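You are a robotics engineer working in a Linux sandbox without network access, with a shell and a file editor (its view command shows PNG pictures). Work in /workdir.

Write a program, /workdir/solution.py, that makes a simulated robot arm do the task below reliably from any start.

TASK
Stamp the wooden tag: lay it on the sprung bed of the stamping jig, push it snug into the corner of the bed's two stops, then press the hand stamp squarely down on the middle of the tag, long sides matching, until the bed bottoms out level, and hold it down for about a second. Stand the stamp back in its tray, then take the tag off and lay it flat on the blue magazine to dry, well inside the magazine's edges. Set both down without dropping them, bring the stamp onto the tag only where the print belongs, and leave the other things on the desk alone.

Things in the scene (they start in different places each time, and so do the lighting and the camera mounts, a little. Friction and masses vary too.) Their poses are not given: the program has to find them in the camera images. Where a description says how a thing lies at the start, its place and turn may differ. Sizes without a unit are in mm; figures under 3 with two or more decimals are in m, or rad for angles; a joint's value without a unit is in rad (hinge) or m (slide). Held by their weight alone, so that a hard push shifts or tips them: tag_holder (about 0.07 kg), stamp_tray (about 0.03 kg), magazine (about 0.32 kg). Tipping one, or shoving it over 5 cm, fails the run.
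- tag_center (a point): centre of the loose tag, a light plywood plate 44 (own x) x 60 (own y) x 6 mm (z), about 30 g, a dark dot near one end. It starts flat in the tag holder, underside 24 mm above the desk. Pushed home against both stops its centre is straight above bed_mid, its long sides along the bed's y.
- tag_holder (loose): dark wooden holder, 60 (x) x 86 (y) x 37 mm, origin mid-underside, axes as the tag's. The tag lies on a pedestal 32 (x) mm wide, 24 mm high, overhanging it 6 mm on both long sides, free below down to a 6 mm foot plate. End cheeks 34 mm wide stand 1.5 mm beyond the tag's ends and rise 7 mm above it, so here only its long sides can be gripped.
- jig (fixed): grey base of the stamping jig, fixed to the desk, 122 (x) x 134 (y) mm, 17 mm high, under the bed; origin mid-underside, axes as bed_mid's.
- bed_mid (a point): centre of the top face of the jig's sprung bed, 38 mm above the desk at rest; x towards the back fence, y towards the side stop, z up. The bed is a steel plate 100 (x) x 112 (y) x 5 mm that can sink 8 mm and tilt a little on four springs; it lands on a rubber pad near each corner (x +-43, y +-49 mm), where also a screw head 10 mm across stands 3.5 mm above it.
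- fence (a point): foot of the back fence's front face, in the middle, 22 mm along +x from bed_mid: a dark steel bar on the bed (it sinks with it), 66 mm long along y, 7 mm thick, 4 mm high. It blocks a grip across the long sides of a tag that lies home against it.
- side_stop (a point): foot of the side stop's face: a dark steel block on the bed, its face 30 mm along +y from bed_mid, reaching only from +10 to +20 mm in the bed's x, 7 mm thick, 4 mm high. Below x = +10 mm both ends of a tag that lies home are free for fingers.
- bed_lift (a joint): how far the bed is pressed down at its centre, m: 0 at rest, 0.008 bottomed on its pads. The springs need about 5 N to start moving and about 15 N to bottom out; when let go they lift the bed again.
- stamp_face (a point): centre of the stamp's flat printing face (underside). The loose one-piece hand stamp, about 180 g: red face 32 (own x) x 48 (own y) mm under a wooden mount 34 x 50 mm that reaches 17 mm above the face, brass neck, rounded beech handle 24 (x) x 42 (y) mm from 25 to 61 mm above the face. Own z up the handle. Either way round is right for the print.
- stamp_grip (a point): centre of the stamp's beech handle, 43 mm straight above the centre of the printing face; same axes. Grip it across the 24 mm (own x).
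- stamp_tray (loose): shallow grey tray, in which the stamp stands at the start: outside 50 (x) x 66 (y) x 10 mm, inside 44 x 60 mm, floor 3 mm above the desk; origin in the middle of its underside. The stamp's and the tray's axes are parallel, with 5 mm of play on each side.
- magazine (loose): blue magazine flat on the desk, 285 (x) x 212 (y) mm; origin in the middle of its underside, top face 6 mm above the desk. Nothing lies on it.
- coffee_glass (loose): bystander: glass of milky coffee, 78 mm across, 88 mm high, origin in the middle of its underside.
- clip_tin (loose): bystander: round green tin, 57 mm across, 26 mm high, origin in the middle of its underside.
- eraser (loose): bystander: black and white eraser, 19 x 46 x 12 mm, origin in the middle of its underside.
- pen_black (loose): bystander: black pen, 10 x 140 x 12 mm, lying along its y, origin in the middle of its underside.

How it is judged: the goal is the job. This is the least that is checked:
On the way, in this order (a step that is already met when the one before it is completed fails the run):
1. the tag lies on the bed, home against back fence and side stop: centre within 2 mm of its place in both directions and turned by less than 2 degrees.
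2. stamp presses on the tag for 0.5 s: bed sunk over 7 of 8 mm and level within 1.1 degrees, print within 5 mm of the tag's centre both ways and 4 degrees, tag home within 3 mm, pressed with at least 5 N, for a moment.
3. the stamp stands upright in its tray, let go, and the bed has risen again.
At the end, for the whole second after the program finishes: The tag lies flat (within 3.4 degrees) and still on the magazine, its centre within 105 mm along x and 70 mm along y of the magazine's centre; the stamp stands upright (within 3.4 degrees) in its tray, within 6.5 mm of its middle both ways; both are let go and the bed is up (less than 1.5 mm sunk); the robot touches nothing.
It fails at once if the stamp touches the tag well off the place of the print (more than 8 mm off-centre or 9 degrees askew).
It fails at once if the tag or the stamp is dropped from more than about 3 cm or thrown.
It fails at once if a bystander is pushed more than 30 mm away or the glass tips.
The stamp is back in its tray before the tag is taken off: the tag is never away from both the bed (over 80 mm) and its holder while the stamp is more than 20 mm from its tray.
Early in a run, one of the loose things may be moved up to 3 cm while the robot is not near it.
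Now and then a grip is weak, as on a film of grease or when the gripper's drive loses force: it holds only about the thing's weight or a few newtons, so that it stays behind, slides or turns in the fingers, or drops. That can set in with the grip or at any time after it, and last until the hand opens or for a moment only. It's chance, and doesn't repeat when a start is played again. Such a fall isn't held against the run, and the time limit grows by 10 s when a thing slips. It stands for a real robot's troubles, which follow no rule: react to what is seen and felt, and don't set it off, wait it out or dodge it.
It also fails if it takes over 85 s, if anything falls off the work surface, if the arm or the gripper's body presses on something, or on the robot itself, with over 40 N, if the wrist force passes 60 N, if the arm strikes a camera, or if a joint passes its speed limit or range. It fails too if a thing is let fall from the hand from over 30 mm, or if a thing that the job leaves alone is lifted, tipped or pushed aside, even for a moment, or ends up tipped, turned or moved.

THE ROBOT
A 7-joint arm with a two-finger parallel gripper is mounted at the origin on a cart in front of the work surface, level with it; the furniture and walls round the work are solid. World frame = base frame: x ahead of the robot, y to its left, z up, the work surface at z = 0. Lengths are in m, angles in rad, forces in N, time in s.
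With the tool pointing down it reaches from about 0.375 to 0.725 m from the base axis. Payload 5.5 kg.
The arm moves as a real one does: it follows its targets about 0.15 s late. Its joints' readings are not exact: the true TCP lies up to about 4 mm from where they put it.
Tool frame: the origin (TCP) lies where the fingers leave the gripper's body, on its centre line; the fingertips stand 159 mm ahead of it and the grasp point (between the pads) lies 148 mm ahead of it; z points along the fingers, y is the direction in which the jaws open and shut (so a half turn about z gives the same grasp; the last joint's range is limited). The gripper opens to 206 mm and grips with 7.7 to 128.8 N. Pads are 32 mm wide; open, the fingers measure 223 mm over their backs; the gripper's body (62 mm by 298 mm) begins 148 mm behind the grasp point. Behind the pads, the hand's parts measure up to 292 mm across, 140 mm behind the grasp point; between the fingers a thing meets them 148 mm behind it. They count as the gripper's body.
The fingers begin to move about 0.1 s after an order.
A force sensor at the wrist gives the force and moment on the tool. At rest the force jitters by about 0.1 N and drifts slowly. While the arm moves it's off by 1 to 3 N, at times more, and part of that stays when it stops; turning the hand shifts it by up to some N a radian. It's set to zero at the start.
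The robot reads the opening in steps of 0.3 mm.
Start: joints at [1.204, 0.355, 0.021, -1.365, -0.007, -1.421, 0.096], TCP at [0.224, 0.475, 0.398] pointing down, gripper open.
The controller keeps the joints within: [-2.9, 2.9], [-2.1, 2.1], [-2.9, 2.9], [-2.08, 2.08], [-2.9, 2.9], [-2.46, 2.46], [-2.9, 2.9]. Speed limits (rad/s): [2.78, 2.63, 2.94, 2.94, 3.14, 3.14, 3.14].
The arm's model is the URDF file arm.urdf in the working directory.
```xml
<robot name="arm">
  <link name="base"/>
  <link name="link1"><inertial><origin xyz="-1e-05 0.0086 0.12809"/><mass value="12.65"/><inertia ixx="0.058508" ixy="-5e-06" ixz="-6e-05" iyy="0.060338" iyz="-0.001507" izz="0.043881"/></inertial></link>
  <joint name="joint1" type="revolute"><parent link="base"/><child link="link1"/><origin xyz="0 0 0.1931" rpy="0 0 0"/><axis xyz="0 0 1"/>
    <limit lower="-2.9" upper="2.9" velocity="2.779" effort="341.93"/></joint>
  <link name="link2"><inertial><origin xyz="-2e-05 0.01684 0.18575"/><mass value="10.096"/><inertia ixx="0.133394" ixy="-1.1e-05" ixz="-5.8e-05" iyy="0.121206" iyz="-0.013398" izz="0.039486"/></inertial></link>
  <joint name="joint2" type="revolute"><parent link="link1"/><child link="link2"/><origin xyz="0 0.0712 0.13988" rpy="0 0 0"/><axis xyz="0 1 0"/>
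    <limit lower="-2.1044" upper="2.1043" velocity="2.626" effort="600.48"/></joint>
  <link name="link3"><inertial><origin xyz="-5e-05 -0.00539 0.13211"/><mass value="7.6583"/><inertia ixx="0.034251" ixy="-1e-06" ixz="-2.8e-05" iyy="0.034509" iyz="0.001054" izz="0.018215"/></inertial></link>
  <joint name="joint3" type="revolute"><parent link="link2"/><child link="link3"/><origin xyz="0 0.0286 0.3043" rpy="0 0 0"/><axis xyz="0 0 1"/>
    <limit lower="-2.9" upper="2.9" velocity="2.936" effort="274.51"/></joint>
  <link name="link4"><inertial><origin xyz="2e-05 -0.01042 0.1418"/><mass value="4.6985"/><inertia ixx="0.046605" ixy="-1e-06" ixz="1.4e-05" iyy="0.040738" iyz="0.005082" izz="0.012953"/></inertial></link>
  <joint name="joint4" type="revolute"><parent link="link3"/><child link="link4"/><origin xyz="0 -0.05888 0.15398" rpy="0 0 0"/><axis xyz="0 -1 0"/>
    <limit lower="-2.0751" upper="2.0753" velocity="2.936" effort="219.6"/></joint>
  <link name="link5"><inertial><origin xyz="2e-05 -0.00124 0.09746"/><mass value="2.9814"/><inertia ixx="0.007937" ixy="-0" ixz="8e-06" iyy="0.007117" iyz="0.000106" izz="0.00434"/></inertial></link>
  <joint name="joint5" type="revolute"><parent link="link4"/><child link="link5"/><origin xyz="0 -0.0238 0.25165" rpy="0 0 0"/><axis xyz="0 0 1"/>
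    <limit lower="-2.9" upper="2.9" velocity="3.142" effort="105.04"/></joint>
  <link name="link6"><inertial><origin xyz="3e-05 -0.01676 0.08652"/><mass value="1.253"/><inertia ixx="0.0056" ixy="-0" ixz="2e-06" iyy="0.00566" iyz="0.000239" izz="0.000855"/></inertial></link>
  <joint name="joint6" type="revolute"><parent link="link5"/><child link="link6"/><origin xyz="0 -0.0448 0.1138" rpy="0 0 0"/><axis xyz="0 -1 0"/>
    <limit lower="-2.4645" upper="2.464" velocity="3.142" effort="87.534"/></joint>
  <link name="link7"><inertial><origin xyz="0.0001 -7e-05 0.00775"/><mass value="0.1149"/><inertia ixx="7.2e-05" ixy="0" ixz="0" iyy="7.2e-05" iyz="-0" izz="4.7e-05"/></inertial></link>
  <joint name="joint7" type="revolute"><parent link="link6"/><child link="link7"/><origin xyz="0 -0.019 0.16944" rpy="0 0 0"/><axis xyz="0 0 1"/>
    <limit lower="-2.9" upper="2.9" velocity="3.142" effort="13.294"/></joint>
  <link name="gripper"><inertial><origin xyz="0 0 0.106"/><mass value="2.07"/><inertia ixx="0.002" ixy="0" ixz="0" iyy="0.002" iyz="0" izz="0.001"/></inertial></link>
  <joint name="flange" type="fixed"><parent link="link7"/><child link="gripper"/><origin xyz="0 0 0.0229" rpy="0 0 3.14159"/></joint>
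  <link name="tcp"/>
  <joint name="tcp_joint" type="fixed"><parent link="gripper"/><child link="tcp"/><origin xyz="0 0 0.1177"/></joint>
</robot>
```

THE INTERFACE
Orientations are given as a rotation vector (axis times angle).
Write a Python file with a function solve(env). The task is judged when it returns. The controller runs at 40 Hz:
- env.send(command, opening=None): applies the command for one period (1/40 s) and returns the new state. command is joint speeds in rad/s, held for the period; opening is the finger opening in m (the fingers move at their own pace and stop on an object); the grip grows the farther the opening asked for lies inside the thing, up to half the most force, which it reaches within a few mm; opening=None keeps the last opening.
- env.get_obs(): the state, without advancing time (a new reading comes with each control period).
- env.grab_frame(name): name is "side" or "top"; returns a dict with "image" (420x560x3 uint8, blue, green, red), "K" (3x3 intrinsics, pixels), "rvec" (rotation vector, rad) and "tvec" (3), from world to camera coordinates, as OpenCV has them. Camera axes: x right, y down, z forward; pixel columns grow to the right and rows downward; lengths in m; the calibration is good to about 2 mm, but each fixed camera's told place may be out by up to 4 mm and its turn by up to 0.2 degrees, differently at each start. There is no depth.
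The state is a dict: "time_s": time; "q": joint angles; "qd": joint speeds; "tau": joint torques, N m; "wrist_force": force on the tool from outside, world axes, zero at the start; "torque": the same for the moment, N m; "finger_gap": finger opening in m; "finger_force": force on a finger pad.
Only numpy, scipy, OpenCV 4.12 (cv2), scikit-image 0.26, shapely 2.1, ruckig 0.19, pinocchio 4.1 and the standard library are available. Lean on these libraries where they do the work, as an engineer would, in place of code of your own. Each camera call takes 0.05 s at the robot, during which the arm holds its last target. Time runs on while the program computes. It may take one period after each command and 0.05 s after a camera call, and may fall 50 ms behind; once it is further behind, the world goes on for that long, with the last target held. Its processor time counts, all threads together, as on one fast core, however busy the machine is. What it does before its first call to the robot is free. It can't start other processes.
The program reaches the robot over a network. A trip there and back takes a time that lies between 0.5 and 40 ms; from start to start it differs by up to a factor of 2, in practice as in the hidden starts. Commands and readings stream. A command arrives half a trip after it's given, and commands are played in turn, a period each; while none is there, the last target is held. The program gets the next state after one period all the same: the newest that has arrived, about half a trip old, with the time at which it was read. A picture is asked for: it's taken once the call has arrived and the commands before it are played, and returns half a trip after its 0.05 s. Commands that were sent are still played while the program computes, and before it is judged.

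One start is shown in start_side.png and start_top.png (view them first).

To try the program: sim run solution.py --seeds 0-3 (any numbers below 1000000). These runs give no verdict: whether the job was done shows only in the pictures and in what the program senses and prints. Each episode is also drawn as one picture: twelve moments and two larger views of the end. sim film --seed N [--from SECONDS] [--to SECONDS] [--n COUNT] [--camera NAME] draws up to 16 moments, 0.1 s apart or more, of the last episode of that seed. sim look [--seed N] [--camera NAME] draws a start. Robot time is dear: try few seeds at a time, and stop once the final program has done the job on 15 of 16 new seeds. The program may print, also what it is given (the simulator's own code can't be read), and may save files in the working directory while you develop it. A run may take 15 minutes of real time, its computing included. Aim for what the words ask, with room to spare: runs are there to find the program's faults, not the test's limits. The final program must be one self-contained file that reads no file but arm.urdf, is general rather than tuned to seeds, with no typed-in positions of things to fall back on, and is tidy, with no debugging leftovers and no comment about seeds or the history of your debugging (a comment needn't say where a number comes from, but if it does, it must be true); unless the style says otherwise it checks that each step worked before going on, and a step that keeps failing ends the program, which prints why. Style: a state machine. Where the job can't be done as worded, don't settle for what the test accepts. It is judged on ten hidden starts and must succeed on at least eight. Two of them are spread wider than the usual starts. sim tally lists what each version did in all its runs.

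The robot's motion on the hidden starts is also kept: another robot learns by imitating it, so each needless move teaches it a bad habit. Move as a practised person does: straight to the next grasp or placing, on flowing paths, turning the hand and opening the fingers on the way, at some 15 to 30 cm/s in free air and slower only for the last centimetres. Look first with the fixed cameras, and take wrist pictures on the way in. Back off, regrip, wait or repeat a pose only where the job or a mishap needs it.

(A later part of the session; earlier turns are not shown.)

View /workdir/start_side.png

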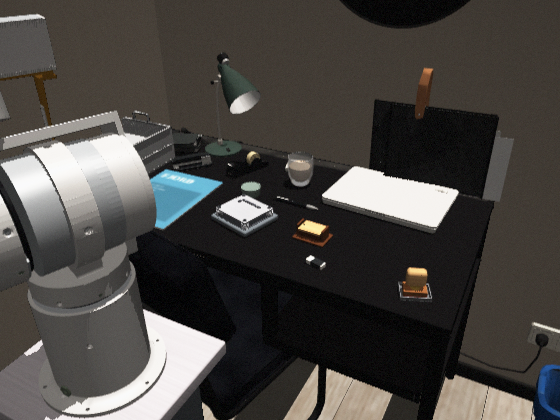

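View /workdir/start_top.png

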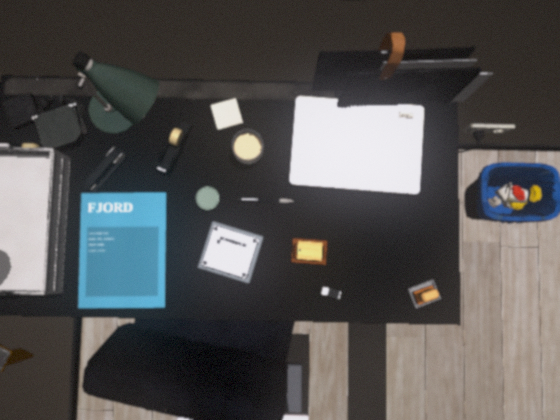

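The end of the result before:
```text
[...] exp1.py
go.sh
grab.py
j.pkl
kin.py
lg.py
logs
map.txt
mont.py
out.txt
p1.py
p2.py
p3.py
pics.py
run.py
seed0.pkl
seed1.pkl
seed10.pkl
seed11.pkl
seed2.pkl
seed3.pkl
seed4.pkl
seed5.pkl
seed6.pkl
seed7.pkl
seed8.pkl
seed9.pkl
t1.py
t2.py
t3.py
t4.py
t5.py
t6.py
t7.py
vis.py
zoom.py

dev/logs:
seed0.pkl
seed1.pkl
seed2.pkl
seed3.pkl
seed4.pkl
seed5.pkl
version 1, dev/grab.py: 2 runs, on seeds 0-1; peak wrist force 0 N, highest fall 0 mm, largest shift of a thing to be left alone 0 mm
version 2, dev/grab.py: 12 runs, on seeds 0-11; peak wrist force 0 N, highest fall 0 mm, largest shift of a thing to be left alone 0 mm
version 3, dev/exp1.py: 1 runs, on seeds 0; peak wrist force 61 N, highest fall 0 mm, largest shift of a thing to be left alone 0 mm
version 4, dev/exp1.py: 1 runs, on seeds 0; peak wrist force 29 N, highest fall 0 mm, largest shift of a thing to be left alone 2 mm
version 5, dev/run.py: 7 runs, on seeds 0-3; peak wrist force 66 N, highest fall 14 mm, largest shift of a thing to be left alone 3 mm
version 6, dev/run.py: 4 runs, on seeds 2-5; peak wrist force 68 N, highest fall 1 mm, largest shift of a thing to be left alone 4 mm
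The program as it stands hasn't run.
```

```bash
cd /workdir && sed -n 1100,1300p solution.py; tail -150 dev/all.txt
```

View /workdir/start_side.png

View /workdir/start_top.png

```text
        stamp, _ = self.observe("stamp")
        if stamp is None or not self.in_tray(stamp):
            raise Mishap("the stamp is not seen standing in its tray", self.find_stamp)

    def in_tray(self, stamp):
        off = relative(self.scene.pose["tray"] @ frame(z=TRAY_FLOOR), stamp)
        self.say(f"  stamp off {off[:2, 3] / MM}")
        return np.abs(off[:2, 3]).max() < 6 * MM and off[2, 3] < 3 * MM and tilt_of(off) < 5 * DEG

    def on_magazine(self, tag):
        off = relative(self.scene.pose["magazine"], tag)
        self.say(f"  tag on magazine {off[:2, 3] / MM}")
        return abs(off[0, 3]) < 50 * MM and abs(off[1, 3]) < 80 * MM

    # ---- gripping and placing

    def plan_tag_grip(self):
        """The best way onto the tag's sides or ends: (hand pose, width, play per finger)."""
        tag = self.scene.pose["tag"]
        on_bed = apply(relative(self.bed, tag), SHAPES["tag"].corners)
        if np.abs(on_bed.max(0) - [22 * MM, 30 * MM, 6 * MM]).max() < 8 * MM:
            # Closing must move the tag off the side stop, never jam it against it.
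            tag = frame(*self.bed[:3, 1] * -3.5 * MM) @ tag
        options = []
        for axis, aside, play in itertools.product((0, 1), (0, -10 * MM, 10 * MM),
                                                   (12 * MM, 7 * MM, 4 * MM)):
            jaws = tag @ frame(z=TAG_SIZE[2] / 2, yaw=axis * np.pi / 2) @ frame(y=aside)
            hand = frame(*jaws[:3, 3], yaw_of(jaws))
            across = TAG_SIZE[axis] / 2 + np.linspace(2 * MM, play + FINGER_THICKNESS + MM, 7)
            footprint = grid(np.r_[-across, across], np.linspace(-18.5, 18.5, 11) * MM, [0])
            floor = self.scene.heights(apply(hand, footprint), "tag").max()
            tips = max(hand[2, 3] - TAG_SIZE[2] / 2 - 1.5 * MM, floor + 0.7 * MM)
            overlap = min(hand[2, 3] + TAG_SIZE[2] / 2 - tips, 4.5 * MM)
            cost = (-overlap + 0.03 * abs(aside) - 0.05 * play + 0.2 * MM * axis
                    + 10 * MM * abs(jaws[2, 0]))
            hand[2, 3] = tips
            options.append((cost, hand, TAG_SIZE[axis], play))
        return min(options, key=lambda option: option[0])[1:]

    def plan_stamp_grip(self):
        handle = self.scene.pose["stamp"] @ frame(z=HANDLE_MIDDLE)
        return frame(*handle[:3, 3], yaw_of(handle)) @ frame(z=-PAD_MIDDLE), HANDLE_SIZE[0], 12 * MM

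    def headroom(self, goal, hanging=0.0):
        """Height of the fingertips at which the way to the goal is clear."""
        stroke = self.arm.crossing(goal)
        way = [self.arm.goal[:2] + stroke.at_share(share)[:2]
               for share in np.linspace(0, 1, 2 + int(stroke.length / 0.04))]
        swept = (np.array(way)[:, None] + grid(*[np.linspace(-0.05, 0.05, 6)] * 2)).reshape(-1, 2)
        highest = max(self.scene.heights(swept, self.held).max(), LOW_CLUTTER)
        return highest + hanging + HEADROOM

    def open_on_the_way(self, opening):
        """Set the opening as soon as the fingers are clear of what they have left."""
        while self.arm.strokes and self.arm.hand[2, 3] < self.leave - 2 * MM:
            self.arm.run(self.arm.clock + DT / 2)
        self.arm.opening = opening

    def reach_for(self, name, plan):
        """Bring the open fingers round a thing, with a last look on the way in."""
        arm, scene = self.arm, self.scene
        for _ in range(3):
            hand, self.width, play = plan()
            goal = arm.nearest([hand, hand @ HALF_TURN])
            above = apply(scene.pose[name], SHAPES[name].corners)[:, 2].max() + 8 * MM
            arm.cross(goal, max(self.headroom(goal), above + 25 * MM), self.leave)
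            last_look = arm.descend(goal[2] + SLOW_ZONE, above)
            self.open_on_the_way(self.width + 2 * play)
            self.leave = above
            arm.run(last_look)

            view, _ = self.look_at_hand(at=name)
            seen = scene.track(name, view)
            if seen is not None:
                change = relative(scene.pose[name], seen)
                self.say(f"  seen {change[:2, 3] / MM} {yaw_of(change) / DEG:.1f} {scene.support:.2f}")
                if np.hypot(*change[:2, 3]) > 4 * MM or abs(yaw_of(change)) > 7 * DEG:
                    scene.move(name, seen)

            hand = plan()[0]
            correction = arm.nearest([hand, hand @ HALF_TURN]) - goal
            if np.linalg.norm(correction[:3]) < 11 * MM and abs(correction[3]) < 10 * DEG:
                arm.add(Stroke(correction, CRUISE_SPEED))
                arm.ease_in()
                return
            self.say(f"  the {name} has moved")
            arm.halt()
        raise Mishap(f"the {name} is not where it was seen")

    def take(self, name):
        """Close the fingers and check that the thing is between them."""
        arm = self.arm
        opened, arm.opening = arm.opening, self.width - SQUEEZE
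        for _ in range(30):
            gap = arm.state["finger_gap"]
            arm.step()
            if gap < opened - 3 * MM and gap - arm.state["finger_gap"] < 0.2 * MM:
                break
        self.say(f"  gap {arm.state['finger_gap'] / MM:.1f} {arm.state['finger_force']:.0f} err {(arm.hand[:3, 3] - arm.target[:3]) / MM}")
        if abs(arm.state["finger_gap"] - self.width) > 2.5 * MM:
            arm.opening = opened
            arm.wait(0.25)
            raise Mishap(f"the fingers did not close on the {name}",
                         self.find_tag if name == "tag" else self.find_stamp)
        # The pads square the thing up and centre it between them.
        grip = relative(arm.hand, self.scene.pose[name])
        axis = grip[:3, np.abs(grip[0, :3]).argmax()]
        turn = np.cross(axis * np.sign(axis[0]), [1, 0, 0])
        grip = twisted(grip, (0, 0, 0, *turn), frame(z=PAD_MIDDLE))
        grip[0, 3] -= apply(grip, SHAPES[name].middle)[0]
        self.held, self.grip, arm.watch = name, grip, self.check_grip
        arm.contact, self.leave = arm.hand[:3, 3], arm.hand[2, 3] + 15 * MM

    def bring(self, onto, place, printing=False):
        """Carry the held thing to place() on a thing; the height at which it should touch."""
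        arm = self.arm

        def aim():
            hands = [place() @ turn @ np.linalg.inv(self.grip) for turn in (frame(), HALF_TURN)]
            goal = arm.nearest(hands)
            tips = goal[2] - PAD_WIDTH / 2 * abs(np.sin(goal[4]))
            goal[2] += max(0.0, place()[2, 3] - tips)       # the fingertips may land first
            return goal

        for _ in range(3):
            goal = aim()
            arm.cross(goal, self.headroom(goal, hanging=goal[2] - place()[2, 3]), self.leave)
            # A stamp that met its tray's rim would do so well above the floor.
            slow_from = goal[2] + (10 * MM if onto == "tray" else SLOW_ZONE)
            last_look = arm.descend(slow_from, goal[2] + 15 * MM)
            arm.run(last_look)
            self.leave = goal[2] + 14 * MM
            if self.inspect_grip(onto) and printing:
                raise Mishap("the stamp has turned in the fingers", self.return_stamp)
            correction = aim() - goal
            if np.abs(correction[:3]).max() < 11 * MM and abs(correction[4]) < DEG:
                arm.add(Stroke(correction, CRUISE_SPEED))
                self.scene.pose[self.held] = place()
                return (goal + correction)[2]
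            self.say(f"  the {self.held} has shifted in the fingers")
            arm.halt()
        raise Mishap(f"the {self.held} keeps shifting in the fingers")

    def set_down(self, onto, place, creep, play):
        """Lower the held thing until it rests and let go; how much too early it touched."""
        arm, name = self.arm, self.held
        expected = self.bring(onto, place)
        touched, _ = arm.touch_down(expected, creep)
        if touched - expected > (5 * MM if onto == "tray" else 12 * MM):
            arm.give_way((0, 0, 1))
            self.leave = touched + 10 * MM
            raise Mishap(f"the {name} met something before it was down on the {onto}")
        self.held, arm.watch, arm.opening = None, None, self.width + 2 * play
        arm.give_way((0, 0, 1))
        self.say(f"  miss {(touched - expected) / MM:.1f} at {relative(place(), arm.hand @ self.grip)[:2, 3] / MM}")
        self.scene.pose[name][:2, 3] = (arm.hand @ self.grip)[:2, 3]
        self.leave = apply(self.scene.pose[name], SHAPES[name].corners)[:, 2].max() + 3 * MM
        for _ in range(20):
            if arm.state["finger_gap"] > self.width + MM:
                break
            arm.step()
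        return touched - expected

    def push_into_corner(self, home):
        """Push to the fence, then along it to the side stop; where the hand ends, from home."""
        arm = self.arm
        axes = self.bed[:3, :2]
        unloaded = np.median([state["wrist_force"] for state in list(arm.history)[-3:]], axis=0)
        velocity = np.zeros(2)
        at_fence = False
        for _ in range(round(6 / DT)):
            force = (unloaded - arm.state["wrist_force"]) @ axes
            at = (arm.hand[:3, 3] - home) @ axes
            to_go = (home - arm.target[:3]) @ axes
            # Sliding along the fence takes up to as much force as pushes the tag against it.
            firm = force > (FENCE_FORCE, STOP_FORCE + max(force[0], 0))
            if firm.all():
                self.say(f"  force {force}")
                return at
            if at.max() > 10 * MM or np.abs(force).max() > 30:
                break
            if firm[0] and not at_fence and at[0] > -8 * MM:
                at_fence, velocity[0] = True, 0.0
                arm.give_way((1, 1, 0))
            if at_fence:
                wanted = np.array([5 * MM, 10 * MM]) * ~firm
            else:
                wanted = np.array([np.interp(to_go[0], (MM, 10 * MM), (10 * MM, 45 * MM)),
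                                   np.clip((to_go[1] - 3.5 * MM) * 6, 0, 35 * MM)])
            velocity += np.clip(wanted - velocity, -0.4 * DT, 0.4 * DT)
            arm.slide(axes @ velocity)
        raise Mishap("the stops were not felt", self.find_tag)


def solve(env):
    cv2.setNumThreads(1)
    try:
        Job(env).run()
    except GiveUp as reason:
        print(f"gave up: {reason}")
      6.9 s    along 0.9 up -2.8 grip z 0.4
      8.0 s    miss -2.6 at [ 0.6 -0.2]
      8.1 s  push_home
     11.4 s    force [ 3.4 11.8]
     11.6 s    stops felt [0.4 2.3] mm
     11.6 s  pick_stamp
     12.8 s    fingers [-1.5  1.4] 0.88
     12.8 s    seen [0. 0.] -0.0 0.88
     13.8 s    tag off [-0.9  0.9] -2.3
     14.1 s    gap 23.8 64 err [0.8 0.  0.7]
     14.1 s  press
     15.4 s    fingers [-3.2 -0.7] 0.90
     15.4 s    slip [-0.9  2.2] -1.8 0.79
     15.4 s    along -1.6 up 2.3 grip z -32.7
     16.2 s    miss 2.0 at [ 1.9 -1.2]
     18.5 s    held down with 27 N, 7.9 mm deep
     18.9 s  return_stamp
     20.2 s    fingers [-5.3 -0.2] 0.71
     20.2 s    slip [0.4 1.1] -0.8 0.79
     20.2 s    along 0.4 up 1.1 grip z -30.4
     21.3 s    miss 2.3 at [ 0.7 -0.5]
     21.5 s  pick_tag
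     23.3 s    fingers [0.2 2.2] 0.94
     23.3 s    seen [-1.  -0.6] -2.1 0.92
     24.0 s    stamp off [1.3 0.7]
     24.3 s    gap 59.3 65 err [ 1.4 -0.6  1.3]
     24.3 s  set_out_tag
     26.1 s    fingers [-3.5 -0.4] 0.90
     26.1 s    slip [ 4.1 -1.6] -4.0 0.90
     26.1 s    along 4.1 up -1.6 grip z -2.0
seed 4: ran (44.76 s, 1.87 s of it while the program computed)
  peaks (forces smoothed over 0.04 s; joint_speed as a share of its limit): {'wrist_N': 50.99, 'joint_speed': 0.45}
  printed:
      0.0 s  survey
    LOG 4037493
      0.1 s  pick_tag
      3.6 s    fingers [-1.2  5.7] 0.92
      3.6 s    seen [ 0.2 -0.6] 0.5 1.00
      4.6 s    gap 43.5 64 err [ 1.1 -0.2  0.7]
      4.6 s  lay_tag
      6.3 s    fingers [1.2 1.8] 0.78
      6.3 s    slip [ 0.1 -3.7] -0.9 0.90
      6.3 s    along 0.1 up -3.7 grip z 0.8
      7.5 s    miss -3.1 at [ 0.5 -0.2]
      7.6 s  push_home
     11.0 s    force [ 3.  11.3]
     11.2 s    stops felt [-3.3  2.3] mm
     11.2 s  pick_stamp
     12.7 s    fingers [-6.5 -0.5] 0.69
     12.7 s    seen [-0.1  0.4] -1.1 0.84
     13.6 s    tag off [-4.4  0.6] -2.7
     13.6 s    the tag is not home
     13.6 s  find_tag
     13.7 s  push_home
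     17.4 s    force [ 3.7 13.2]
     17.6 s    stops felt [-3.2  0.4] mm
     17.6 s  pick_stamp
     19.1 s    fingers [-11.3  -0.8] 0.70
     19.1 s    seen [0.  0.4] -1.1 0.84
     20.0 s    tag off [-3.   0.7] -0.7
     20.0 s    the tag is not home
     20.0 s  find_tag
     20.1 s  push_home
     23.3 s    force [3.3 8.4]
     23.4 s    stops felt [-4.5 -1. ] mm
     23.4 s  pick_stamp
     24.9 s    fingers [-14.9  -3.6] 0.69
     24.9 s    seen [-0.4  0.4] -1.1 0.83
     25.9 s    tag off [-1.8  0.1] 1.1
     26.2 s    gap 23.8 64 err [ 1.  -0.1  0.7]
     26.2 s  press
     26.7 s    the stamp has slipped out of the fingers
     26.9 s  find_stamp
     29.0 s    search [ 577.7 -310.7    0.4] 0.8 0.78
     29.0 s  pick_stamp
     31.8 s    fingers [-15.   -3.6] 1.00
     32.9 s    tag off [-1.7  0. ] 0.5
     33.2 s    gap 23.8 64 err [ 0.6 -0.6  0.8]
     33.2 s  press
     34.7 s    fingers [-15.6  -4.2] 0.71
     34.7 s    slip [-2.5  3.5] -0.1 0.90
     34.7 s    along -2.5 up 3.5 grip z -32.8
     35.3 s    miss 3.1 at [-1.4 -0.8]
     37.3 s    held down with 26 N, 7.1 mm deep
     37.8 s  return_stamp
     39.3 s    fingers [-25.2  -6.5] 0.76
     39.3 s    slip [-1.9  5.7] 2.5 0.67
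     39.3 s    along -0.4 up 5.8 grip z -29.3
     41.5 s    the stamp met something before it was down on the tray
     41.5 s  return_stamp
     41.9 s    the hand ran into something
     41.9 s  return_stamp
     42.3 s    fingers [-23.8  -6.6] 0.83
     42.3 s    slip [ 1.7 -0. ] 0.4 0.86
     42.3 s    along 1.7 up -0.0 grip z -23.5
     43.1 s    the stamp met something before it was down on the tray
     43.1 s  return_stamp
     43.5 s    the hand ran into something
    gave up: return_stamp failed 4 times: the hand ran into something
seed 5: ran (33.23 s, 0.2 s of it while the program computed)
  peaks (forces smoothed over 0.04 s; joint_speed as a share of its limit): {'wrist_N': 26.14, 'joint_speed': 0.63}
  printed:
      0.0 s  survey
    LOG 5404104
      0.1 s  pick_tag
      3.9 s    fingers [0.1 4.8] 0.67
      3.9 s    seen [-0.  0.] -0.0 1.00
      5.0 s    gap 43.5 64 err [ 0.7 -0.4  0.8]
      5.0 s  lay_tag
      7.3 s    fingers [3.5 2.3] 0.91
      7.3 s    slip [ 1. -3.] -0.1 0.98
      7.3 s    along 1.0 up -3.0 grip z 0.7
      8.4 s    miss -2.4 at [0.6 0.2]
      8.5 s  push_home
     12.3 s    force [ 4.9 10.8]
     12.5 s    stops felt [1.9 2.4] mm
     12.5 s  pick_stamp
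     14.0 s    fingers [1.4 1.7] 0.95
     14.0 s    seen [-0.  0.] 0.0 0.90
     15.0 s    tag off [-0.  0.] 0.0
     15.2 s    gap 23.8 64 err [ 0.7 -0.3  0.7]
     15.2 s  press
     16.8 s    fingers [1.8 2.4] 0.91
     16.8 s    slip [-0.4 -0.4] -1.2 0.69
     16.8 s    along -1.2 up -0.4 grip z -32.7
     17.7 s    miss -0.2 at [ 1.3 -0.3]
     21.6 s    held down with 26 N, 13.6 mm deep
     22.2 s  return_stamp
     23.7 s    fingers [-2.9 -0.3] 0.88
     23.7 s    slip [0.8 8.4] -0.9 0.74
     23.7 s    along 0.8 up 8.4 grip z -32.7
     24.8 s    miss 2.8 at [ 0.5 -0.6]
     24.9 s  pick_tag
     26.6 s    fingers [0.6 1.4] 0.95
     26.6 s    seen [-1.1  1.2] -0.6 0.97
     27.3 s    stamp off [ 2.9 -1.3]
     27.6 s    gap 59.3 65 err [ 1.4 -0.1  1.2]
     27.6 s  set_out_tag
     29.2 s    fingers [3.  6.4] 0.87
     29.2 s    slip [ 0.5 -5.6] 1.8 1.00
     29.2 s    along -0.3 up -6.0 grip z -1.9
     31.0 s    miss -5.2 at [ 0.5 -1. ]
     31.1 s  withdraw
     31.9 s    tag on magazine [-1.  -4.8]
     31.9 s  done
seed 2 drawn, picture: /workdir/pics/film_27_2.png
seed 3 drawn, picture: /workdir/pics/film_27_3.png
seed 4 drawn, picture: /workdir/pics/film_27_4.png
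seed 5 drawn, picture: /workdir/pics/film_27_5.png
4 run
```

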